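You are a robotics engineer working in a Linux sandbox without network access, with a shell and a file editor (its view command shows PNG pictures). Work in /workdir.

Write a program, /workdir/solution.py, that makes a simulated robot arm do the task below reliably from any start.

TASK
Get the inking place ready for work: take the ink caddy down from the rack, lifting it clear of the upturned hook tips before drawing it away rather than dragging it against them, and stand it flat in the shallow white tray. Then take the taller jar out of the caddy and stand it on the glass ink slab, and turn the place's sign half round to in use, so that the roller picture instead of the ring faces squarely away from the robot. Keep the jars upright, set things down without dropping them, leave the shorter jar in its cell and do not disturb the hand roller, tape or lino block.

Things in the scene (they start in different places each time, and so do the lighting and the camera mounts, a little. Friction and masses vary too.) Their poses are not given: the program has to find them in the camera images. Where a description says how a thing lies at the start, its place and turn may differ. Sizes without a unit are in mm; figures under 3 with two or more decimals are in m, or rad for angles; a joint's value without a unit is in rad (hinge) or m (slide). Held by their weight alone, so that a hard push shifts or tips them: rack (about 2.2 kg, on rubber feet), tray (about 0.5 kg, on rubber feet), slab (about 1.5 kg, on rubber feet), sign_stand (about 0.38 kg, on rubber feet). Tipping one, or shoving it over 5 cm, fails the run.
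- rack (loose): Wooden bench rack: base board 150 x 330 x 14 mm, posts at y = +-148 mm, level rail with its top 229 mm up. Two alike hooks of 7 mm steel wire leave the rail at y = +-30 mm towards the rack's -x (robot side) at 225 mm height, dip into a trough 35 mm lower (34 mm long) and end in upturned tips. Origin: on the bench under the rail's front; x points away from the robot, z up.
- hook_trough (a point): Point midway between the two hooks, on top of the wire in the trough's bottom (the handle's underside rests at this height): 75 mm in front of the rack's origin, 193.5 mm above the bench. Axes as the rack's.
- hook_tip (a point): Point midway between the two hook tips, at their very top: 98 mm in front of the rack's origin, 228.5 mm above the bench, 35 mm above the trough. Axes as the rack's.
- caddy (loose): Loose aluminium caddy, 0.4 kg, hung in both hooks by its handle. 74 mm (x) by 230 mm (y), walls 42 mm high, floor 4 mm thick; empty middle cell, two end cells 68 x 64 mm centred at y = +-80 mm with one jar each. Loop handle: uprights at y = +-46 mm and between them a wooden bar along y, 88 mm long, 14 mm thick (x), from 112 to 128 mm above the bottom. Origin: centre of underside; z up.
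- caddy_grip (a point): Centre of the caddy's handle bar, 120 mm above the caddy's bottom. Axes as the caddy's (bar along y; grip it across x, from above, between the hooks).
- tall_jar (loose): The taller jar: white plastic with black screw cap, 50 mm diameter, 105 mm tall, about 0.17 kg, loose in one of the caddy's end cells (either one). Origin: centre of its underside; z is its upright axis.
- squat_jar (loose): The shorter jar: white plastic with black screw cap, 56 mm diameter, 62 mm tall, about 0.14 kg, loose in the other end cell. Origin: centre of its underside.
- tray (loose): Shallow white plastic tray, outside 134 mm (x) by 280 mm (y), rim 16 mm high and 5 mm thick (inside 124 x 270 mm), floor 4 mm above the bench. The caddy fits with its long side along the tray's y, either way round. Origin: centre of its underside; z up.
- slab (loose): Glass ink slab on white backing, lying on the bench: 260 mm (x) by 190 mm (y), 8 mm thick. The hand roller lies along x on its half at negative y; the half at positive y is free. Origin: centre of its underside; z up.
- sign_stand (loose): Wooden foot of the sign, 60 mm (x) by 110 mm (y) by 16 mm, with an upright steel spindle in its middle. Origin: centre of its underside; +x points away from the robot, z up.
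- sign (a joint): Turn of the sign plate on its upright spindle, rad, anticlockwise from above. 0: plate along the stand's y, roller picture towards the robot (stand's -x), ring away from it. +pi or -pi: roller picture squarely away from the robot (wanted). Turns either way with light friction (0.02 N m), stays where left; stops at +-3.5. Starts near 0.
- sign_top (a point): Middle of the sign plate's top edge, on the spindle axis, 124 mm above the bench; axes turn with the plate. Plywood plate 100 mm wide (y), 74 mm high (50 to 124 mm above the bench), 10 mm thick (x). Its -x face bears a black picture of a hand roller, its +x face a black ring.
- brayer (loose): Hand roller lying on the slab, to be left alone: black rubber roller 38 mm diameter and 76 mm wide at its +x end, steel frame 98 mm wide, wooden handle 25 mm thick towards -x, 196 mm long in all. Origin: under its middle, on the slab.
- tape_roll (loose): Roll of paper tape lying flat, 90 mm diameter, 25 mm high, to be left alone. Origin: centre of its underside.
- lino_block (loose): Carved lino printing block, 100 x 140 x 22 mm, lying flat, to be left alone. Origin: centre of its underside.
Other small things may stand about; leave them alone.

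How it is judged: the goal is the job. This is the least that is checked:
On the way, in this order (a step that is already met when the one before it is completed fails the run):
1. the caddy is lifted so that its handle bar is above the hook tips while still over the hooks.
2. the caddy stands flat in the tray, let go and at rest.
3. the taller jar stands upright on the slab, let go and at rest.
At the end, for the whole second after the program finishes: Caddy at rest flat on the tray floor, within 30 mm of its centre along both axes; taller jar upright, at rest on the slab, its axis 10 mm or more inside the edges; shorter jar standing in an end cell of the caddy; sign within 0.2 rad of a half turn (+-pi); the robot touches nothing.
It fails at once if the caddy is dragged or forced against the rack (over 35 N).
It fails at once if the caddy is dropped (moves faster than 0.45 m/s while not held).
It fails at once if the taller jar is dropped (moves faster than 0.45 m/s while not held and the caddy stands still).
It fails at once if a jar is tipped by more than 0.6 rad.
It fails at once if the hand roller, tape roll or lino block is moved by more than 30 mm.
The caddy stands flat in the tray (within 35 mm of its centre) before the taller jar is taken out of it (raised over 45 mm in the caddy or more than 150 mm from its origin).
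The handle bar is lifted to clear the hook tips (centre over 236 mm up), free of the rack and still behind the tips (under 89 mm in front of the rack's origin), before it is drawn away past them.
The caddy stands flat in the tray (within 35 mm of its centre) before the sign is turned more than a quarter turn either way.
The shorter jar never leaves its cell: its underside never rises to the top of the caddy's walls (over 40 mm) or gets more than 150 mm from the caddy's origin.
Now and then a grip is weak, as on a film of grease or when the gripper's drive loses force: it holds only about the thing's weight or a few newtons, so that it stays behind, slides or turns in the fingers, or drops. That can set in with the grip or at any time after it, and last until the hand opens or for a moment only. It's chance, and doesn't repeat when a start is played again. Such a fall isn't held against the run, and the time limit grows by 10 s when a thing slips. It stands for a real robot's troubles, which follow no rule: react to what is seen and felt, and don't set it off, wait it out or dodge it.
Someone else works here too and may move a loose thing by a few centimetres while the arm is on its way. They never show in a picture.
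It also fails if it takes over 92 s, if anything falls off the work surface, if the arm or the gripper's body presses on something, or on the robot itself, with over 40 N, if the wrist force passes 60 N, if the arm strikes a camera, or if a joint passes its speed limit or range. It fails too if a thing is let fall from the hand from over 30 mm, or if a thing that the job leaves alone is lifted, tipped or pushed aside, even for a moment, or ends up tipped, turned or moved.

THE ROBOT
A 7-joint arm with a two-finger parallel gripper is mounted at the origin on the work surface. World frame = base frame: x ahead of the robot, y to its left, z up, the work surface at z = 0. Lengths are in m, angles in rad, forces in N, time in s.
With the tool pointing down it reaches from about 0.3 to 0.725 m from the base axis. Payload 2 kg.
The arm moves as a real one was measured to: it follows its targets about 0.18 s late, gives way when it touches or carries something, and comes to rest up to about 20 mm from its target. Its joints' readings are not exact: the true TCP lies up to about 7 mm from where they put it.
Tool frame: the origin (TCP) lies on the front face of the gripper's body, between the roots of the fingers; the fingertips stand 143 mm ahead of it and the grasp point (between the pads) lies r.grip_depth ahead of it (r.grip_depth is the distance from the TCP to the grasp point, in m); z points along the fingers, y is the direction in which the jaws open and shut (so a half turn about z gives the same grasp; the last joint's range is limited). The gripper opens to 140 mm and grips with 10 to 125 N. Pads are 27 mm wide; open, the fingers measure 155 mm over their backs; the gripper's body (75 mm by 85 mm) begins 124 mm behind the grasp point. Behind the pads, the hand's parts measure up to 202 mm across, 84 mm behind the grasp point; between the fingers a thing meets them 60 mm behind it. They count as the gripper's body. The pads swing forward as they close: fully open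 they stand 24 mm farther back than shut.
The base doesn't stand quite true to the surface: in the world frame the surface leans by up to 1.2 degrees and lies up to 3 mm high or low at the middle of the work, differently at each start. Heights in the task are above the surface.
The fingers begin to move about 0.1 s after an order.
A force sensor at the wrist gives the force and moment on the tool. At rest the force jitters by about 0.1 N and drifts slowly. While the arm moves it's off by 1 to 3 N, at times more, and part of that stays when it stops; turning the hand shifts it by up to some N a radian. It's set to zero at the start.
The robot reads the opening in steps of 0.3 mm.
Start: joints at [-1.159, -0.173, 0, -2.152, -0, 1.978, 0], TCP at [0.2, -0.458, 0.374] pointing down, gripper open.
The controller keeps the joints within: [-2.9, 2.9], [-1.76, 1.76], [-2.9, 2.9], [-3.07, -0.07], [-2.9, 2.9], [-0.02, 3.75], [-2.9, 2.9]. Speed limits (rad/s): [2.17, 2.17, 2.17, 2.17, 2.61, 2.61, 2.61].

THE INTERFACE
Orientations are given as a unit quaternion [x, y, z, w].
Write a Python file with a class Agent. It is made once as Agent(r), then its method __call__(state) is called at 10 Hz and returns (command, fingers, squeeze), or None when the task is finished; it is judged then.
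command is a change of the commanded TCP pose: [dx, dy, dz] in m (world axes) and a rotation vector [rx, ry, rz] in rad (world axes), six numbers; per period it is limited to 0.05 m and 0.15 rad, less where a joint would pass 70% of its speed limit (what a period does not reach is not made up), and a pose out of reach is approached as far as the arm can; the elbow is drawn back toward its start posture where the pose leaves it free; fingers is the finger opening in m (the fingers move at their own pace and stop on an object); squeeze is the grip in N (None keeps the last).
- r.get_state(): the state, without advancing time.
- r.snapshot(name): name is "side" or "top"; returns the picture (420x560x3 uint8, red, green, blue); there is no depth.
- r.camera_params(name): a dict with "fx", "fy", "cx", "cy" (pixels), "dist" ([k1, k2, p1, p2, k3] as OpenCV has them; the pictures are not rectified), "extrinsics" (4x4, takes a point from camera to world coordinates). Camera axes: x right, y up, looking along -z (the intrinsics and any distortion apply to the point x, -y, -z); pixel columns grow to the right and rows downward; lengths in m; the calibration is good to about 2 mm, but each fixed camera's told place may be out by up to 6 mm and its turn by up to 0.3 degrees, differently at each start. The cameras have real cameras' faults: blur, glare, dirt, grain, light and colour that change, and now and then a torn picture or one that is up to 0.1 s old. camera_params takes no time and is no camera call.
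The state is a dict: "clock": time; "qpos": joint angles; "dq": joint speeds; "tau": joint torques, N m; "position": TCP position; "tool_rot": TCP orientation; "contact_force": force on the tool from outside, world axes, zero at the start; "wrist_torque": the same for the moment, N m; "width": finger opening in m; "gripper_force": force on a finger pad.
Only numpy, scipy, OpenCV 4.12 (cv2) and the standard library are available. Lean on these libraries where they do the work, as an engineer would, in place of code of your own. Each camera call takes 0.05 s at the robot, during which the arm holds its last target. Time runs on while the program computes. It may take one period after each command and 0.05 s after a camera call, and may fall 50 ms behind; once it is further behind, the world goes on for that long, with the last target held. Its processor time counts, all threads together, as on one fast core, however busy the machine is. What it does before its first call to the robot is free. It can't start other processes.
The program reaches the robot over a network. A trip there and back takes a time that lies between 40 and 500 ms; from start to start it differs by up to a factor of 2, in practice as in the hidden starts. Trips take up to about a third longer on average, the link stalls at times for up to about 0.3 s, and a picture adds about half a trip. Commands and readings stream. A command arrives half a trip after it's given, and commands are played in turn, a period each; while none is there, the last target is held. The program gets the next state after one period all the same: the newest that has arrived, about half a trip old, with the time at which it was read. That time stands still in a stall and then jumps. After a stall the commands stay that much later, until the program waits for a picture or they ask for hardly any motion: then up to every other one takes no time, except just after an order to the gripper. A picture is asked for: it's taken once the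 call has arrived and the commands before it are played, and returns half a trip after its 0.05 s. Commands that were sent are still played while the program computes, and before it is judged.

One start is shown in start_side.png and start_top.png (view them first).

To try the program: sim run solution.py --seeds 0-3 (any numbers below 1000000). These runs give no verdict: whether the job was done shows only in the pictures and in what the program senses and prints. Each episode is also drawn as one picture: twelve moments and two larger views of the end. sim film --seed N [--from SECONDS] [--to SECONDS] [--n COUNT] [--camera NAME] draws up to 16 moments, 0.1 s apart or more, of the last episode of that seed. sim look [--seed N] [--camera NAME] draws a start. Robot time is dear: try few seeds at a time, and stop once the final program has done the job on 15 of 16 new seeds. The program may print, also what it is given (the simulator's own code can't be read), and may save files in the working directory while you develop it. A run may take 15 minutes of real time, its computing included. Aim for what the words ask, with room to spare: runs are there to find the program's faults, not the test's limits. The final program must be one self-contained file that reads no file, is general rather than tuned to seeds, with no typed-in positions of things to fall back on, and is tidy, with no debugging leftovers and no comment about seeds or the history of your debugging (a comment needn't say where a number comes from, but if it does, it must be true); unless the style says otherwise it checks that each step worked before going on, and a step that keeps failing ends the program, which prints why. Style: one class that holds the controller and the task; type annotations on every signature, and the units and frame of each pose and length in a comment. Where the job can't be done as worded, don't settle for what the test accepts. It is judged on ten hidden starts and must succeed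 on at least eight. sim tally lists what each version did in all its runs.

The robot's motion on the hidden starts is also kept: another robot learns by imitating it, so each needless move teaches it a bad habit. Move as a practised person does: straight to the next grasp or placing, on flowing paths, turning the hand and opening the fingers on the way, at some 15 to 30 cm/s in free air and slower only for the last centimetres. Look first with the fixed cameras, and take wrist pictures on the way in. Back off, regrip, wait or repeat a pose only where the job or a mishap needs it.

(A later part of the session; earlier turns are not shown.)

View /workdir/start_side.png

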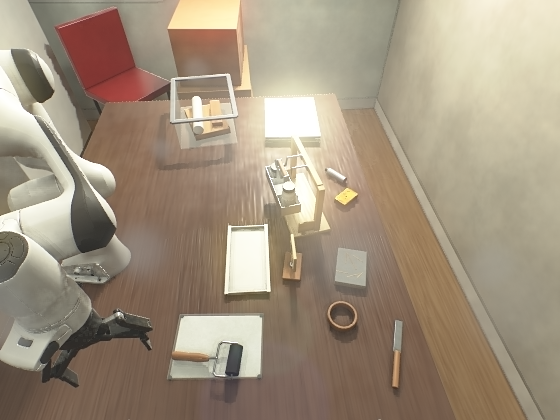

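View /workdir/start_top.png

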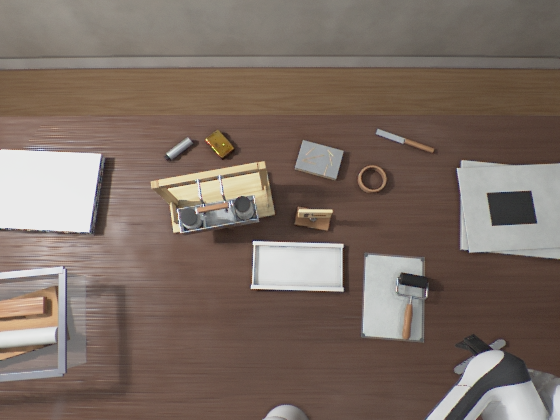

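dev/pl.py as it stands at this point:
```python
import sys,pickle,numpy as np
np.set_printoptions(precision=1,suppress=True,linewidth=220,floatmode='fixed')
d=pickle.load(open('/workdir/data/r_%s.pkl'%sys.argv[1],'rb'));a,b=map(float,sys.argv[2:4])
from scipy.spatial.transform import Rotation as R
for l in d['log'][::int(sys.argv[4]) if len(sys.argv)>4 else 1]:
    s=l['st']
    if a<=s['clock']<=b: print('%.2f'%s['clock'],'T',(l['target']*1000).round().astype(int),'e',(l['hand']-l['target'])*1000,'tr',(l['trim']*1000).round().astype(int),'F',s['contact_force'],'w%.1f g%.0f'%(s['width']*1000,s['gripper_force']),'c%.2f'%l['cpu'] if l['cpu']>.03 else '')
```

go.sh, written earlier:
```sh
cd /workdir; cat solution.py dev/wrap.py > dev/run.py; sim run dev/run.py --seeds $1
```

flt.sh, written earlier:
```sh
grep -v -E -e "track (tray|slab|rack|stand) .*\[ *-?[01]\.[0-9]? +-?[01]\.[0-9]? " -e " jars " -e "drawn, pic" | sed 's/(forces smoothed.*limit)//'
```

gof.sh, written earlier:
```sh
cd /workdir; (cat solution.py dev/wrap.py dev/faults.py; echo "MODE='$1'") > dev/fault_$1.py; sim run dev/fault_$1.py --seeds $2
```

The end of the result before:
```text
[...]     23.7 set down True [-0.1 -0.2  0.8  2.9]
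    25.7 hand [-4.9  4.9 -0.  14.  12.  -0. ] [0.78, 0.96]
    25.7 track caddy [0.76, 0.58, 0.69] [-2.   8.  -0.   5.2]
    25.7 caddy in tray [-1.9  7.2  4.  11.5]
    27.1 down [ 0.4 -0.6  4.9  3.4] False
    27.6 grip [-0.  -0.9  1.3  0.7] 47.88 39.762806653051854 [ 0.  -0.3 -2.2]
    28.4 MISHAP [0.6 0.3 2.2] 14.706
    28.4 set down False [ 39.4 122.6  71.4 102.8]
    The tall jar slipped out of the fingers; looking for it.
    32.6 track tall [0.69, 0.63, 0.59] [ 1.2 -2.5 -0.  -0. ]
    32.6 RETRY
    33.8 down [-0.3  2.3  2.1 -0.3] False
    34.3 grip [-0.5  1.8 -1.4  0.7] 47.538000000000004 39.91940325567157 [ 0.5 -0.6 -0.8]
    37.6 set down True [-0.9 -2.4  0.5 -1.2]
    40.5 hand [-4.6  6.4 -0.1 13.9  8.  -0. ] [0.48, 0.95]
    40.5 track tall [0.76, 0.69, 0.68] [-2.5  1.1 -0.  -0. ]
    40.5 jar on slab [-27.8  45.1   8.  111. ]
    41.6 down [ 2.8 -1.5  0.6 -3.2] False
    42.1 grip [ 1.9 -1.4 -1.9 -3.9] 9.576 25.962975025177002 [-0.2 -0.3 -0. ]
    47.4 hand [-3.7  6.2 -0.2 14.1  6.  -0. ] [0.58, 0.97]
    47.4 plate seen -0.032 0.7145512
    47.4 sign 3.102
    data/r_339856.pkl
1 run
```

```bash
cd /workdir/dev; python3 pl.py 339856 27.3 29.3; cd ..; sim film --seed 18 --from 11 --to 34 --n 16 --camera side
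```

```text
27.31 T [436 -54  78  43] e [-0.7 -0.8  0.7  1.9] tr [ 0 -1  1  5  4 -5] F [-0.0 -0.3 -0.3] w77.0 g0 
27.41 T [436 -54  78  43] e [-0.7 -0.9  0.7  1.4] tr [ 0 -1  1  5  4 -5] F [ 0.3 -0.1 -0.0] w57.5 g0 
27.52 T [436 -54  78  43] e [-0.6 -0.9  0.7  1.0] tr [ 0 -1  1  5  4 -5] F [-2.7 -0.3 11.9] w48.9 g18 
27.60 T [436 -54  81  43] e [-0.0 -0.9 -2.0  0.7] tr [ 0 -1  1  5  4 -5] F [ 0.4  0.2 -1.7] w47.9 g40 
27.71 T [436 -54  89  43] e [ -0.2  -0.9 -10.0   0.5] tr [ 0 -1  1  5  4 -5] F [0.8 0.0 0.5] w47.9 g40 
27.81 T [436 -54 102  43] e [ -0.1  -0.9 -22.4   0.3] tr [ 0 -1  1  5  4 -5] F [ 0.3 -0.2 -0.5] w49.2 g13 
27.91 T [436 -54 118  43] e [ -0.0  -0.8 -39.1   0.3] tr [ 0 -1  1  5  3 -5] F [ 0.6  0.1 -1.3] w49.6 g9 
28.01 T [435 -58 133  39] e [  1.4   2.6 -50.6   3.2] tr [ 0 -1  1  5  3 -5] F [ 0.4  0.1 -2.3] w49.6 g8 
28.12 T [432 -66 142  32] e [  4.7  10.7 -48.4   9.8] tr [ 0 -1  1  5  3 -5] F [-0.5 -0.2 -1.5] w48.9 g4 
28.20 T [429 -80 145  20] e [  9.5  24.2 -38.0  21.0] tr [ 0 -1  1  5  3 -5] F [ 0.1  0.0 -0.7] w44.5 g11 
28.32 T [423 -99 145   4] e [ 15.7  41.3 -15.8  33.6] tr [-1 -1  1  5  3 -5] F [-0.2  0.8  0.6] w43.8 g9 
28.41 T [439 -62 143  33] e [0.0 0.0 0.0 0.0] tr [-1 -1  1  5  3 -5] F [1.0 0.8 1.0] w14.7 g0 
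28.51 T [439 -62 143  33] e [ -2.1 -10.4   7.7  -7.9] tr [ 0  1  0  5  3 -5] F [0.3 1.6 0.4] w0.0 g0 
28.62 T [439 -62 143  33] e [ -6.1 -27.4   9.1 -20.3] tr [ 0  4  0  5  3 -3] F [-0.8 -2.0  1.3] w1.0 g0 
28.71 T [439 -62 143  33] e [ -8.9 -32.0   7.4 -21.3] tr [2 6 0 5 3 0] F [-0.7 -3.2 -0.1] w22.2 g0 
28.81 T [439 -62 146  33] e [ -7.8 -21.9   1.8   1.6] tr [ 2  6  0  6  3 -1] F [ 0.7 -0.9 -0.3] w47.2 g0 
28.90 T [439 -62 154  33] e [-6.4 -8.7 -8.8 14.8] tr [ 3  6  0  6  3 -2] F [-0.2  0.2  1.0] w70.1 g0 
29.02 T [439 -62 167  33] e [ -5.1   2.7 -24.0  19.1] tr [ 3  5  0  6  3 -4] F [ 0.9  1.9 -0.9] w80.0 g0 
29.11 T [439 -62 185  33] e [ -3.8   5.0 -41.1  19.1] tr [ 4  5  0  6  3 -5] F [-0.4  0.3 -1.1] w80.0 g0 
29.22 T [439 -62 205  33] e [  0.5   5.0 -55.6  16.3] tr [ 3  5  0  6  3 -6] F [-0.7 -1.1 -1.8] w80.0 g0 
picture: /workdir/pics/part_0_18.png
```

```bash
cd /workdir && wc solution.py && sed -n 1,520p solution.py
```

```bash
cd /workdir && cat dev/go.sh dev/flt.sh dev/gof.sh dev/wrap.py dev/faults.py dev/ed.py; sim tally
```

```text
 1228  7983 65196 solution.py
"""Ready the inking place: caddy into the tray, tall jar onto the slab, sign turned half round.

Things are found by fitting their outlines to the edges in the two fixed cameras' pictures. Each
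is looked at again, together with the hand, just before the hand goes down to it.

Conventions, unless a comment says otherwise:
- Lengths are in m, angles in rad, forces in N, times in s.
- The bench frame is the world frame leant and raised so that the work surface is z = 0.
- A pose is [x, y, z, yaw] in the bench frame. The hand's pose is that of the grasp point, with
  the fingers pointing down and yaw the direction in which the jaws open.
- An outline has one row per edge point: position (3), direction into the face (3), direction
  along the edge (3), colour mix, cameras that see it. Picture distances are in pixels.
- A twist is a small shift (3, m) and turn (3, rad) about a pivot, in bench axes.
"""
from collections import deque
from typing import Any, Callable, Generator, Sequence

import cv2
import numpy as np
from scipy.spatial.transform import Rotation

Array = np.ndarray
Vector = Sequence[float] | Array
View = dict[str, Any]
Scene = dict[str, Array]
Leg = tuple[Array, float, float]  # end pose, top speed (m/s), rounding of the corner there (m)
Steps = Generator[None, None, Any]

PERIOD = 0.1
UP = np.array([0.0, 0.0, 1.0])
WORK_CENTRE = np.array([0.55, 0.0, 0.0, 0.0])  # pose in the middle of the area that is searched
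WORK_REACH = (0.30, 0.58)  # half size of that area along bench x and y

# Sizes of the things, each in its own frame.
HANGING = np.array([-0.075, 0.0, 0.0815])  # origin of the hung caddy in the rack's frame
HOOK_TOP = 0.229
CADDY_TOP = 0.128
CELL_Y = 0.080
FLOOR = 0.004  # of the caddy and of the tray
JAR_HEIGHT = 0.105
TALL_CAP = 0.0215  # radius
SIGN_TOP = 0.124
JAR_SPOT = np.array([-0.025, 0.048, 0.008])  # on the slab's free half, in the slab's frame
JARS = ("tall", "squat")

# Grips: height of the grasp point above the thing's origin, and the thing's thickness there.
CADDY_GRIP, BAR_SIZE = 0.115, 0.014
JAR_GRIP, JAR_SIZE = 0.070, 0.050
SIGN_GRIP, PLATE_SIZE = 0.102, 0.010
NARROW, WIDE = 0.045, 0.078  # finger openings for the bar and plate, and for the jar
WEIGHTS = {"caddy": 6.5, "tall": 1.7}
SIGN_PRESS = 6.0  # downward force that keeps the sign's foot from turning with the plate

# Motion.
FAST, CAREFUL, TOUCH = 0.28, 0.10, 0.03  # m/s: in free air, beside things, at contact
ACCELERATION = 0.5  # m/s^2
TURN_RADIUS = 0.21  # m of path that one rad of hand turn counts as
PAD_WIDTH = 0.027
TIP = 0.019  # fingertips beyond the grasp point
GAP = 0.028  # height kept over things when passing or hovering
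TRAY_HOVER, SLAB_HOVER = 0.044, 0.040  # height of the load's underside at the last look
UNHOOK_LIFT = 0.050  # the bar clears the tips at 35 mm, the walls meet the hooks at 63 mm
FREE_X, DRAWN_X = -0.142, -0.168  # caddy's x in the rack's frame: just past the hooks, well past
TRIES = 4
SURE = 0.42  # least edge score, out of 1, for a thing to count as seen

# The arm. Modified Denavit-Hartenberg rows: a (m), d (m), alpha (quarter turns).
LINKS = ((0, .333, 0), (0, 0, -1), (0, .316, 1), (.0825, 0, 1), (-.0825, .384, -1), (0, 0, 1),
         (.088, 0, 1))
STICTION = np.array([.004, .003, .004, .005, .013, .008, .018])  # rad that each joint trails by
COMPLIANCE = np.array([.004, .005, .002, .0015, .003, .001, .004])  # rad per N m that it gives way
SLOWNESS = np.array([.02, .065, .025, .065, .01, .09, .04])  # s of its lag that are made up
SAG = 3.0  # load by which the empty arm behaves as if weighed down
TRIM_GAIN = np.array([.12, .12, .10, .03, .03, .10])  # share of the deviation trimmed per period
ELBOW_RETURN = 0.09  # share per period by which the robot's controller pulls joint 3 to zero
# Usual twist from the hand as the joints give it to the real one. Its axes turn with the arm:
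# x out from the base, z up.
HAND_BIAS = np.array([-.005, .0045, 0, .013, .013, 0])
WRIST_RANGE = 2.75  # usable travel of joint 7 either way

CAMERAS = ("top", "side")
TOP, SIDE, BOTH = 1, 2, 3
# Mixes of red, green and blue in which a face stands out from what surrounds it.
BRIGHT, DARK, WOOD, ORANGE, METAL = range(5)
MIXES = np.float32([[.33, .34, .33], [-.33, -.34, -.33], [.7, .5, -.6], [1, -.6, -.4], [-.7, 0, 1]])


def line(start: Vector, end: Vector, inward: Vector, mix: int, step: float,
         cameras: int = BOTH) -> Array:
    """Outline of one straight edge, with a point about every `step`."""
    run = np.subtract(end, start)
    length = np.linalg.norm(run)
    count = max(2, round(length / step))
    return np.array([[*(start + run * (k + 0.5) / count), *inward, *(run / length), mix, cameras]
                     for k in range(count)])


def rectangle(x0: float, x1: float, half_y: float, z: float, mix: int, step: float) -> Array:
    """Outline of a level face that spans x0..x1 and -half_y..half_y at height z."""
    return np.vstack(
        [line((x, -half_y, z), (x, half_y, z), (n, 0, 0), mix, step) for x, n in ((x0, 1), (x1, -1))]
        + [line((x0, -n * half_y, z), (x1, -n * half_y, z), (0, n, 0), mix, step) for n in (1, -1)])


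def arc(radius: float, z: float, mix: int, cameras: int, span: float = np.pi) -> Array:
    """Outline of a level circle, within `span` either way of the -y direction."""
    angles = -np.pi / 2 + span * np.linspace(-1, 1, 49)[1::2]
    return np.array([[radius * c, radius * s, z, -c, -s, 0, -s, c, 0, mix, cameras]
                     for c, s in zip(np.cos(angles), np.sin(angles))])


def cap(radius: float, top: float) -> Array:
    """Outline of a jar's cap. From the side its top may glare, but its band stays black."""
    return np.vstack([arc(radius, top, DARK, TOP), arc(radius, top, BRIGHT, SIDE, 1.0)[::2],
                      arc(radius, top - 0.014, DARK, SIDE, 1.1)[::2]])


BAR = rectangle(-.007, .007, .043, CADDY_TOP, ORANGE, .004)
OUTLINES = {
    "rack": np.vstack([rectangle(0, .022, .159, HOOK_TOP, WOOD, .009),
                       rectangle(-.085, .065, .165, .014, WOOD, .012)]),
    "caddy": np.vstack([BAR, rectangle(-.038, .038, .116, .042, METAL, .010)]),
    "tall": cap(TALL_CAP, JAR_HEIGHT),
    "squat": cap(.0240, .062),
    "tray": rectangle(-.0745, .0745, .141, .016, BRIGHT, .010),
    "slab": rectangle(-.125, .125, .090, .002, BRIGHT, .010),
    "stand": rectangle(-.030, .030, .055, .016, WOOD, .007),
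    "sign": rectangle(-.005, .005, .050, SIGN_TOP, BRIGHT, .005),
}
# Boxes (x0, x1, y0, y1, z0, z1) that block the view or the way, each in its thing's frame.
SOLIDS = {
    "rack": [(0, .022, -.159, .159, .2, HOOK_TOP), (0, .022, .137, .159, 0, HOOK_TOP),
             (0, .022, -.159, -.137, 0, HOOK_TOP), (-.06, 0, .142, .154, 0, .06),
             (-.06, 0, -.154, -.142, 0, .06), (-.102, 0, .027, .033, .222, HOOK_TOP),
             (-.102, 0, -.033, -.027, .222, HOOK_TOP)],
    "caddy": [(-.037, .037, -.115, .115, 0, .042), (-.007, .007, -.048, .048, .112, CADDY_TOP),
              (-.009, .009, .044, .048, 0, CADDY_TOP), (-.009, .009, -.048, -.044, 0, CADDY_TOP)],
    "tall": [(-.015, .015, -.015, .015, 0, JAR_HEIGHT), (-.022, .022, -.022, .022, 0, .080)],
    "squat": [(-.017, .017, -.017, .017, 0, .062)],
    "sign": [(-.005, .005, -.05, .05, .05, SIGN_TOP)],
}


# ---------------------------------------------------------------------------------- geometry

def spin(yaw: float) -> Array:
    """Rotation matrix about z."""
    c, s = np.cos(yaw), np.sin(yaw)
    return np.array([[c, -s, 0], [s, c, 0], [0, 0, 1]])


def within(pose: Array, local: Vector, yaw: float = 0.0) -> Array:
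    """Bench pose of a point and yaw given in the frame of `pose`."""
    return np.r_[pose[:3] + spin(pose[3]) @ local, pose[3] + yaw]


def relative(pose: Array, other: Array) -> Array:
    """Pose `other` in the frame of `pose`."""
    return np.r_[(other[:3] - pose[:3]) @ spin(pose[3]), other[3] - pose[3]]


def at_height(pose: Array, z: float) -> Array:
    """The same pose at bench height z."""
    return np.array([pose[0], pose[1], z, pose[3]])


def half_turn_rest(angle: float) -> float:
    """What is left of an angle when whole half turns are taken away."""
    return (angle + np.pi / 2) % np.pi - np.pi / 2


def bearing(point: Array) -> float:
    """Direction of a bench point from the robot's base."""
    return np.arctan2(point[1], point[0])


def swung(twist: Array, yaw: float) -> Array:
    """A twist turned about z."""
    return (twist.reshape(2, 3) @ spin(yaw).T).ravel()


def wrist_excess(point: Array, yaw: float) -> float:
    """By how much a bench yaw of the hand over a bench point is more than joint 7 can give."""
    turn = yaw - np.pi / 2 - bearing(point)
    return turn - np.clip(turn, -WRIST_RANGE, WRIST_RANGE)


def carried(outline: Array, rotation: Array, position: Array) -> Array:
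    """An outline turned by a rotation matrix and then shifted."""
    moved = outline.copy()
    moved[:, :9] = (outline[:, :9].reshape(-1, 3) @ rotation.T).reshape(-1, 9)
    moved[:, :3] += position
    return moved


def posed(outline: Array, pose: Array) -> Array:
    """A thing's outline, taken from its own frame to the frame that `pose` is given in."""
    return carried(outline, spin(pose[3]), pose[:3])


def twist_matrix(twist: Array, pivot: Array) -> Array:
    """4x4 transform of a twist about a pivot."""
    matrix = np.eye(4)
    matrix[:3, :3] = Rotation.from_rotvec(twist[3:]).as_matrix()
    matrix[:3, 3] = pivot + twist[:3] - matrix[:3, :3] @ pivot
    return matrix


def joint_frames(angles: Array) -> Array:
    """4x4 world frames of the seven joints."""
    frame, frames = np.eye(4), []
    for angle, (a, d, alpha) in zip(angles, LINKS):
        c, s, ca, sa = np.cos(angle), np.sin(angle), 1 - abs(alpha), alpha
        frame = frame @ [[c, -s, 0, a], [s * ca, c * ca, -sa, -sa * d], [s * sa, c * sa, ca, ca * d],
                         [0, 0, 0, 1]]
        frames.append(frame)
    return np.array(frames)


def jacobian(angles: Array, point: Array) -> Array:
    """Twist about a world point per rad of each joint."""
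    frames = joint_frames(angles)
    axes = frames[:, :3, 2]
    return np.c_[np.cross(axes, point - frames[:, :3, 3]), axes].T


def top_points(scene: Scene) -> Array:
    """Bench points spread over the tops of the things' boxes."""
    points = []
    for name in SOLIDS.keys() & scene.keys():
        for x0, x1, y0, y1, _, top in SOLIDS[name]:
            x, y = np.meshgrid(*(np.linspace(a, b, int((b - a) / 0.025) + 2) for a, b in ((x0, x1), (y0, y1))))
            local = np.c_[x.ravel(), y.ravel(), np.full(x.size, top)]
            points.append(local @ spin(scene[name][3]).T + scene[name][:3])
    return np.vstack(points)


def nearest_on(polyline: Array, point: Array) -> Array:
    """The point of a polyline that is nearest to `point`."""
    start, run = polyline[:-1], np.diff(polyline, axis=0)
    share = (np.sum((point - start) * run, 1) / (np.sum(run * run, 1) + 1e-12)).clip(0, 1)
    options = start + share[:, None] * run
    return options[np.linalg.norm(options - point, axis=1).argmin()]


def trajectory(start: Array, legs: Sequence[Leg], arrival: float) -> Array:
    """One hand pose per period along legs, slowing to `arrival` (m/s) in the last centimetres."""
    scale = np.array([1, 1, 1, TURN_RADIUS])
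    corners = np.array([start] + [leg[0] for leg in legs]) * scale
    share = np.linspace(0, 1, 40)[1:, None]
    points, limits = [corners[:1]], [[0.0]]
    for k, (_, speed, rounding) in enumerate(legs, 1):
        corner = corners[k]
        back, ahead = points[-1][-1] - corner, corners[min(k + 1, len(legs))] - corner
        back *= min(0.99, rounding / (np.linalg.norm(back) + 1e-9))
        ahead *= min(0.6, rounding / (np.linalg.norm(ahead) + 1e-9))
        points.append(points[-1][-1] * (1 - share) + (corner + back) * share)
        points.append(corner + back * (1 - share) ** 2 + ahead * share ** 2)
        limits += [np.full(len(share), speed), np.linspace(speed, legs[min(k, len(legs) - 1)][1], len(share))]
    points, limits = np.vstack(points), np.concatenate(limits)
    along = np.r_[0, np.cumsum(np.linalg.norm(np.diff(points, axis=0), axis=1) + 1e-9)]
    s = np.linspace(0, along[-1], max(5, int(along[-1] / 0.002)))
    path = np.stack([np.interp(s, along, column) for column in points.T], 1)
    bend = np.linalg.norm(np.gradient(np.gradient(path, s, axis=0), s, axis=0), axis=1)
    top = np.minimum(np.interp(s, along, limits), np.sqrt(1.5 * ACCELERATION / (bend + 1e-6)))
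    top = np.minimum(top, arrival + 3.0 * (s[-1] - s))
    top[[0, -1]] = 0.01
    speed = np.sqrt(np.min(top ** 2 + 2 * ACCELERATION * np.abs(s[:, None] - s), axis=1))
    times = np.r_[0, np.cumsum(2 * np.diff(s) / (speed[1:] + speed[:-1]))]
    ticks = np.linspace(0, times[-1], int(times[-1] / PERIOD) + 2)[1:]
    return np.stack([np.interp(ticks, times, column) for column in path.T], 1) / scale


# ------------------------------------------------------------------------------------ vision

def pinhole(camera: dict[str, Any]) -> Array:
    """Intrinsic matrix, in pixels."""
    return np.array([[camera["fx"], 0, camera["cx"]], [0, camera["fy"], camera["cy"]], [0, 0, 1]])


def project(view: View, points: Array) -> Array:
    """Pixels of bench points."""
    rays = points @ view["matrix"][:, :3].T + view["matrix"][:, 3]
    return rays[..., :2] / rays[..., 2:]


def eye(view: View) -> Array:
    """Bench position of the camera."""
    return -np.linalg.solve(view["matrix"][:, :3], view["matrix"][:, 3])


def visible(view: View, outline: Array, scene: Scene) -> Array:
    """The rows of a bench-frame outline that neither the arm nor any thing hides."""
    rows = outline[outline[:, 10].astype(int) & view["camera"] > 0]
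    column, row = np.round(project(view, rows[:, :3])).astype(int).T
    height, width = view["clear"].shape
    rows = rows[view["clear"][row.clip(0, height - 1), column.clip(0, width - 1)] > 0]
    for name in SOLIDS.keys() & scene.keys():
        pose, boxes = scene[name], np.array(SOLIDS[name])[:, None]
        start = (rows[:, :3] - pose[:3]) @ spin(pose[3])
        ray = (eye(view) - rows[:, :3]) @ spin(pose[3]) + 1e-9
        low, high = (boxes[..., 0::2] - start) / ray, (boxes[..., 1::2] - start) / ray
        enter, leave = np.minimum(low, high).max(2), np.maximum(low, high).min(2)
        rows = rows[~np.any(leave > np.maximum(enter, 0.004), axis=0)]
    return rows


def without(views: Sequence[View], scene: Scene, names: Sequence[str]) -> list[View]:
    """The views with the named things masked out, so that they are not taken for another."""
    masked = [{**view, "clear": view["clear"].copy()} for view in views]
    for view in masked:
        for name in names:
            pixels = project(view, posed(OUTLINES[name], scene[name])[:, :3])
            hull = cv2.convexHull(np.round(pixels).astype(np.int32))
            cv2.fillConvexPoly(view["clear"], hull, 0)
            cv2.polylines(view["clear"], [hull], True, 0, 5)
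    return masked


def measure(view: View, rows: Array, span: float) -> dict[str, Array]:
    """Look across each bench-frame outline point, about `span` pixels far, for its edge.

    Gives the edge's offset (pixels), a weight, how well the picture agrees with the point
    where it is now (-1 to 1), and the offset gained by moving the point (pixels per m).
    """
    points = rows[:, :3]
    pixels = project(view, points)
    motion = np.stack([project(view, points + 1e-4 * axis) - pixels for axis in np.eye(3)], 2) / 1e-4
    normal = np.einsum("nij,nj->ni", motion, rows[:, 6:9])[:, ::-1] * [1, -1]
    side = np.sign(np.einsum("ni,nij,nj->n", normal, motion, rows[:, 3:6]))
    normal *= (side / np.linalg.norm(normal, axis=1))[:, None]
    steps = np.arange(-8, 8.1, 0.5)
    grid = (pixels[:, None] + steps[:, None] * normal[:, None]).astype(np.float32)
    colours = cv2.remap(view["image"], grid, None, cv2.INTER_LINEAR, borderMode=cv2.BORDER_REPLICATE)
    profile = np.einsum("nsc,nc->ns", colours, MIXES[rows[:, 9].astype(int)])
    slope, steps = profile[:, 2:] - profile[:, :-2], steps[1:-1]
    slope /= 1.5 * np.median(np.abs(slope), axis=1, keepdims=True) + 2
    likely = slope * np.exp(-0.5 * (steps / span) ** 2)
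    around = likely.argmax(1).clip(2, len(steps) - 3)[:, None] + np.arange(-2, 3)
    mass = np.take_along_axis(slope, around, 1).clip(0) ** 2 + 1e-9
    peak, here = likely.max(1).clip(0), slope[:, len(steps) // 2]
    return {"points": points, "offset": np.average(steps[around], 1, mass),
            "weight": peak / np.hypot(peak, 1.5), "score": here / np.hypot(here, 1.0),
            "gain": np.einsum("ni,nij->nj", normal, motion)}


def leverage(edges: dict[str, Array], pivot: Array) -> Array:
    """Pixels that each edge point moves per unit of twist about a bench pivot."""
    return np.c_[edges["gain"], np.cross(edges["points"] - pivot, edges["gain"])]


def adjust(design: Array, edges: Sequence[dict[str, Array]], spread: Array, so_far: Array) -> Array:
    """Robust least-squares step onto the edges for values expected within `spread` of zero."""
    offset = np.concatenate([e["offset"] for e in edges])
    weight = np.concatenate([e["weight"] for e in edges]) ** 2
    design = design * spread
    step = np.zeros(len(spread))
    for tolerance in (3.0, 1.0, 0.6, 0.6):
        trust = design.T * weight / (1 + ((offset - design @ step) / tolerance) ** 2)
        step = np.linalg.solve(trust @ design + np.eye(len(step)), trust @ offset - so_far / spread)
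    return step * spread


def agreement(views: Sequence[View], outline: Array, scene: Scene) -> float:
    """How well the pictures bear out a bench-frame outline; little in sight counts for less."""
    scores = [measure(view, rows, 1.0)["score"] for view in views
              if len(rows := visible(view, outline, scene))]
    return sum(s.sum() for s in scores) / (sum(map(len, scores)) + 6)


def refine(views: Sequence[View], outline: Array, pose: Array, scene: Scene,
           spread: Vector = (.005, .005, 1e-6, .05)) -> Array:
    """The pose, within about `spread` of the given one, at which an outline fits best."""
    start, back = pose, relative(pose, np.zeros(4))
    seen = [(view, posed(rows, back)) for view in views
            if len(rows := visible(view, posed(outline, pose), scene))]
    for span in (2.5, 1.6, 1.2) if seen else ():
        edges = [measure(view, posed(rows, pose), span) for view, rows in seen]
        design = np.vstack([leverage(e, pose[:3])[:, [0, 1, 2, 5]] for e in edges])
        pose = pose + adjust(design, edges, np.array(spread), pose - start)
    return pose


def candidates(views: Sequence[View], outline: Array, guess: Array, reach: tuple[float, float],
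               turn: float, count: int) -> list[Array]:
    """The poses within `reach` (bench x, y) and `turn` of a guess where an outline shows best."""
    cell = 0.004 if max(reach) > 0.02 else 0.002
    yaws = guess[3] + 0.06 * np.arange(-round(turn / 0.06), round(turn / 0.06) + 1)
    half = np.ceil(np.array(reach) / cell).astype(int)
    pad = int(np.linalg.norm(outline[:, :2], axis=1).max() / cell) + 2
    nx, ny = (2 * half + 1).tolist()
    corner = guess[:2] - (half + pad) * cell
    total = np.zeros((len(yaws), nx, ny), np.float32)
    for view in views:
        rows = outline[outline[:, 10].astype(int) & view["camera"] > 0]
        slopes = {}
        for z, mix in set(map(tuple, rows[:, [2, 9]].tolist())):
            plane = np.array([[0, cell, corner[0]], [cell, 0, corner[1]], [0, 0, z + guess[2]], [0, 0, 1]])
            flat, clear = (cv2.warpPerspective(picture, view["matrix"] @ plane, (ny + 2 * pad, nx + 2 * pad),
                                               flags=cv2.INTER_LINEAR | cv2.WARP_INVERSE_MAP)
                           for picture in (view["image"], view["clear"]))
            flat = flat @ MIXES[int(mix)]
            gx, gy = cv2.Sobel(flat, -1, 0, 1), cv2.Sobel(flat, -1, 1, 0)
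            strength = cv2.magnitude(gx, gy)
            scale = clear / cv2.magnitude(strength, cv2.blur(strength, (25, 25)) + 5)
            slopes[z, mix] = gx * scale, gy * scale
        for k, yaw in enumerate(yaws):
            turned = carried(rows, spin(yaw), np.zeros(3))
            cells = np.round(turned[:, :2] / cell).astype(int) + pad
            score, across = np.zeros((nx, ny), np.float32), {}
            for (i, j), (z, x, y, mix) in zip(cells.tolist(), turned[:, [2, 3, 4, 9]].tolist()):
                if (z, x, y, mix) not in across:
                    gx, gy = slopes[z, mix]
                    across[z, x, y, mix] = cv2.addWeighted(gx, x, gy, y, 0)
                score += across[z, x, y, mix][i:i + nx, j:j + ny]
            total[k] += score + cv2.dilate(score, np.ones((3, 3), np.uint8))
    best, which, found = total.max(0), total.argmax(0), []
    for _ in range(count):
        j, i = cv2.minMaxLoc(best)[3]
        found.append(np.r_[guess[:2] + (np.array([i, j]) - half) * cell, guess[2], yaws[which[i, j]]])
        cv2.circle(best, (j, i), 3, -1e6, -1)
    return found


def locate(views: Sequence[View], name: str, outline: Array, guess: Array, scene: Scene,
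           reach: tuple[float, float], turn: float, count: int = 2) -> tuple[Array, float]:
    """Best pose of a thing near a guess, and its score."""
    fits = []
    for pose in candidates(views, outline, guess, reach, turn, count):
        spread = (.005, .005, 1e-6, .05 if turn else 1e-6)
        pose = refine(views, outline, pose, {**scene, name: pose}, spread)
        fits.append((pose, agreement(views, posed(outline, pose), {**scene, name: pose})))
    return max(fits, key=lambda fit: fit[1])


def finger_outline(width: float) -> Array:
    """Outline of the two pads at an opening, in the tool frame."""
    tip = 0.143 - 0.024 * (width / 0.14) ** 2.4
    return np.vstack([line((0, side * y, tip - .055), (0, side * y, tip), (0, side * inward, 0), DARK, .004)
                      for side in (1, -1) for y, inward in ((width / 2 - .0005, 1), (width / 2 + .0085, -1))])


# The dark, slanted cap on top of the wrist, in the frame of joint 6.
WRIST_CAP = carried(arc(.0337, 0, DARK, TOP) * np.r_[1.06, np.ones(10)],
                    Rotation.from_euler("xz", [-np.pi / 2, -0.286]).as_matrix(), np.array([.088, .0687, 0]))


class Agent:
    """Looks, plans and steers the arm; the task is a generator that advances once a period."""

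    def __init__(self, r: Any) -> None:
        self.r = r
        self.cameras = [r.camera_params(name) for name in CAMERAS]
        self.undistort = [cv2.initUndistortRectifyMap(pinhole(c), np.asarray(c["dist"], float), None,
                                                      pinhole(c), (560, 420), cv2.CV_32FC1)
                          for c in self.cameras]
        self.calibration = np.zeros((3, 6))  # twists of the top camera, the side camera, the bench
        self.bench = np.eye(4)  # bench frame to world frame
        self.hand_bias = HAND_BIAS  # as last measured
        self.scene: Scene = {}  # pose of each thing
        self.views: list[View] = []  # pictures taken since the hand last moved
        self.held: Scene = {}  # what the hand carries, as poses in the hand's frame
        self.state: dict[str, Any] = {}
        self.target = np.zeros(4)  # hand pose wanted now
        self.recent: deque[Array] = deque(maxlen=7)  # targets that the arm may still be passing
        self.trim = np.zeros(6)  # twist added to the target, integrated from the deviation
        self.trimming = True
        self.drag = np.zeros(7)  # side, -1 to 1, on which each joint's stiction was last taken up
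        self.load = 0.0  # weight that the arm is to bear; negative to press down
        self.unloaded = np.zeros(3)  # what the force sensor last read with the hand empty and free
        self.sent = np.zeros(3), Rotation.identity()  # commanded TCP pose, world frame
        self.opening, self.squeeze = 0.14, 40.0
        self.task = self.run()

    def __call__(self, state: dict[str, Any]) -> tuple[Array, float, float] | None:
        self.state = state
        try:
            next(self.task)
        except StopIteration:
            return None
        except RuntimeError as reason:
            print(f"Stopped: {reason}")
            return None
        return self.command(), self.opening, self.squeeze

    def note(self, *what: Any) -> None:
        pass

    # ---------------------------------------------------------------------------- controller

    def tool(self, state: dict[str, Any]) -> tuple[Array, Array]:
        """Grasp point and tool rotation matrix in the bench frame, as the joints give them."""
        rotation = self.bench[:3, :3].T @ Rotation.from_quat(state["tool_rot"]).as_matrix()
        tcp = (state["position"] - self.bench[:3, 3]) @ self.bench[:3, :3]
        return tcp + self.r.grip_depth * rotation[:, 2], rotation

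    def hand_error(self, point: Array) -> Array:
        """Twist from the hand as the joints give it to the real one, near a bench point."""
        return swung(self.hand_bias, bearing(point))

    def hand(self) -> Array:
        """Present hand pose."""
        point, rotation = self.tool(self.state)
        yaw = np.arctan2(-rotation[1, 1], -rotation[0, 1])
        turns = round((self.target[3] - yaw) / (2 * np.pi))
        return np.r_[point + self.hand_error(point)[:3], yaw + 2 * np.pi * turns]

    def force(self) -> Array:
        """Force on the hand from outside, world axes."""
        return np.array(self.state["contact_force"])

    def velocity(self) -> Array:
        """Velocity of the grasp point, m/s in world axes."""
        return jacobian(self.state["qpos"], self.tool(self.state)[0])[:3] @ self.state["dq"]

    def still(self) -> bool:
        """Whether the hand has all but stopped."""
        return np.linalg.norm(self.velocity()) < 0.035

    def deviation(self) -> Array:
```

```text
cd /workdir; cat solution.py dev/wrap.py > dev/run.py; sim run dev/run.py --seeds $1
grep -v -E -e "track (tray|slab|rack|stand) .*\[ *-?[01]\.[0-9]? +-?[01]\.[0-9]? " -e " jars " -e "drawn, pic" | sed 's/(forces smoothed.*limit)//'
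cd /workdir; (cat solution.py dev/wrap.py dev/faults.py; echo "MODE='$1'") > dev/fault_$1.py; sim run dev/fault_$1.py --seeds $2


import pickle, time
np.set_printoptions(precision=1, suppress=True, linewidth=200)
_Base = Agent
class _R:
    def __init__(s, r, a): s.r, s.a, s.grip_depth = r, a, r.grip_depth
    def camera_params(s, n): return s.r.camera_params(n)
    def get_state(s): return s.r.get_state()
    def snapshot(s, n):
        im = s.r.snapshot(n); s.a.raw.append((n, im, s.r.get_state())); return im
class Agent(_Base):
    def __init__(s, r):
        s.raw, s.log, s.looks, s.notes = [], [], [], []
        super().__init__(_R(r, s))
    def note(s, *w):
        if w[0] == 'survey':
            w = ('survey', {k: (v * 1000).round().astype(int).tolist() for k, v in w[1].items() if k in ('rack','tray','slab','stand')}, w[2][2])
        print('%.1f' % s.state['clock'], *w)
    def look(s, *a):
        v = super().look(*a)
        s.looks.append(dict(views=[{**x, 'image': x['image'].round().astype('u1'), 'clear': x['clear'].astype('u1')} for x in v], scene=dict(s.scene), herr=s.hand_error(s.target), bench=s.bench.copy()))
        return v
    def __call__(s, st):
        t = time.process_time()
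        try: out = super().__call__(st)
        except Exception:
            import traceback; print(traceback.format_exc()); out = None
        s.log.append(dict(st=s.state, target=s.target.copy(), hand=s.hand(), trim=s.trim.copy(), out=out, cpu=time.process_time() - t))
        if out is None:
            f = 'data/r_%d.pkl' % (s.cameras[0]['extrinsics'][0][3] * 1e6)
            print(f)
            pickle.dump(dict(raw=s.raw, log=s.log, looks=s.looks, cams=s.cameras, scene=s.scene), open(f, 'wb'))
        return out

_Logged = Agent
class Agent(_Logged):
    """Test harness: spoils the first caddy grip and the first jar grip."""
    done = (); n = 0; z0 = None; force_open = None
    def __call__(s, st):
        out = super().__call__(st)
        if out is None: return out
        if s.force_open is not None: return out[0], s.force_open, out[2]
        name = next(iter(s.held), None)
        if name and name not in s.done and MODE in ('stay', 'slide'):
            if s.z0 is None: s.z0 = s.hand()[2]
            rise = {'stay': {'caddy': .05, 'tall': .075}, 'slide': {'caddy': .034, 'tall': .060}}[MODE][name]
            s.n += 1
            if s.target[2] - s.z0 < rise - .004 and s.n < 15: return out[0], {'caddy': .018, 'tall': .054}[name], out[2]
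            s.done += (name,); s.z0 = None; s.n = 0
        return out
    def strand(s, goal, first, w):
        yield from s.go(goal + [0, 0, .04, 0], first=first)
        yield from s.set_down(goal)
        s.force_open = w; s.load = 0; s.trimming = True
        yield from s.wait(.4, lambda: False)
        yield from s.move([(s.target + [0, 0, .11, 0], .2, 0), (s.target + [0, -.04, .12, -.1], .2, 0)])
        s.force_open = None
        yield from s.wait(1, s.lost)
        return False
    def carry_caddy(s):
        if MODE == 'drop' and 'caddy' not in s.done:
            s.done += ('caddy',); first = yield from s.unhook()
            return (yield from s.strand(s.hand_for('caddy', within(s.scene['tray'], (-.02, .13, 0), .2)), first, .05))
        return (yield from super().carry_caddy())
    def carry_jar(s):
        if MODE == 'drop' and 'tall' not in s.done:
            s.done += ('tall',)
            return (yield from s.strand(s.hand_for('tall', within(s.scene['tray'], (-.04, -.20, 0))), [(s.target + [0, 0, .03, 0], .2, .001)], .08))
        return (yield from super().carry_jar())
class Ed:
    def __enter__(s): s.s=open('/workdir/solution.py').read();return s
    def __exit__(s,t,*a):
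        if t is None: open('/workdir/solution.py','w').write(s.s)
    def rep(s,a,b):
        assert s.s.count(a)==1,(s.s.count(a),a)
        s.s=s.s.replace(a,b)
    def span(s,a,b,new):
        i=s.s.index(a);j=s.s.index(b,i);s.s=s.s[:i]+new+s.s[j:]
version 1, dev/grab.py: 1 runs, on seeds 0; peak wrist force 0 N, highest fall 0 mm, largest shift of a thing to be left alone 0 mm
version 2, dev/grab.py: 15 runs, on seeds 1-15; peak wrist force 0 N, highest fall 0 mm, largest shift of a thing to be left alone 0 mm
version 3, dev/ident.py: 1 runs, on seeds 0; peak wrist force 1 N, highest fall 0 mm, largest shift of a thing to be left alone 0 mm
version 4, dev/run.py: 2 runs, on seeds 0-1; peak wrist force 9 N, highest fall 2 mm, largest shift of a thing to be left alone 0 mm
version 5, dev/run.py: 4 runs, on seeds 0-3; peak wrist force 18 N, highest fall 3 mm, largest shift of a thing to be left alone 0 mm
version 6, dev/run.py: 4 runs, on seeds 4-7; peak wrist force 17 N, highest fall 2 mm, largest shift of a thing to be left alone 0 mm
version 7, dev/run.py: 4 runs, on seeds 8-11; peak wrist force 14 N, highest fall 1 mm, largest shift of a thing to be left alone 0 mm
version 8, dev/grab.py: 40 runs, on seeds 100-139; peak wrist force 0 N, highest fall 0 mm, largest shift of a thing to be left alone 0 mm
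version 9, dev/run.py: 8 runs, on seeds 12-19; peak wrist force 16 N, highest fall 5 mm, largest shift of a thing to be left alone 0 mm
version 10, dev/fault_stay.py: 1 runs, on seeds 13; peak wrist force 15 N, highest fall 0 mm, largest shift of a thing to be left alone 0 mm
version 11, dev/fault_slide.py: 1 runs, on seeds 15; peak wrist force 16 N, highest fall 2 mm, largest shift of a thing to be left alone 0 mm
version 12, dev/fault_drop.py: 1 runs, on seeds 18; peak wrist force 13 N, highest fall 2 mm, largest shift of a thing to be left alone 0 mm
The program as it stands hasn't run.
```

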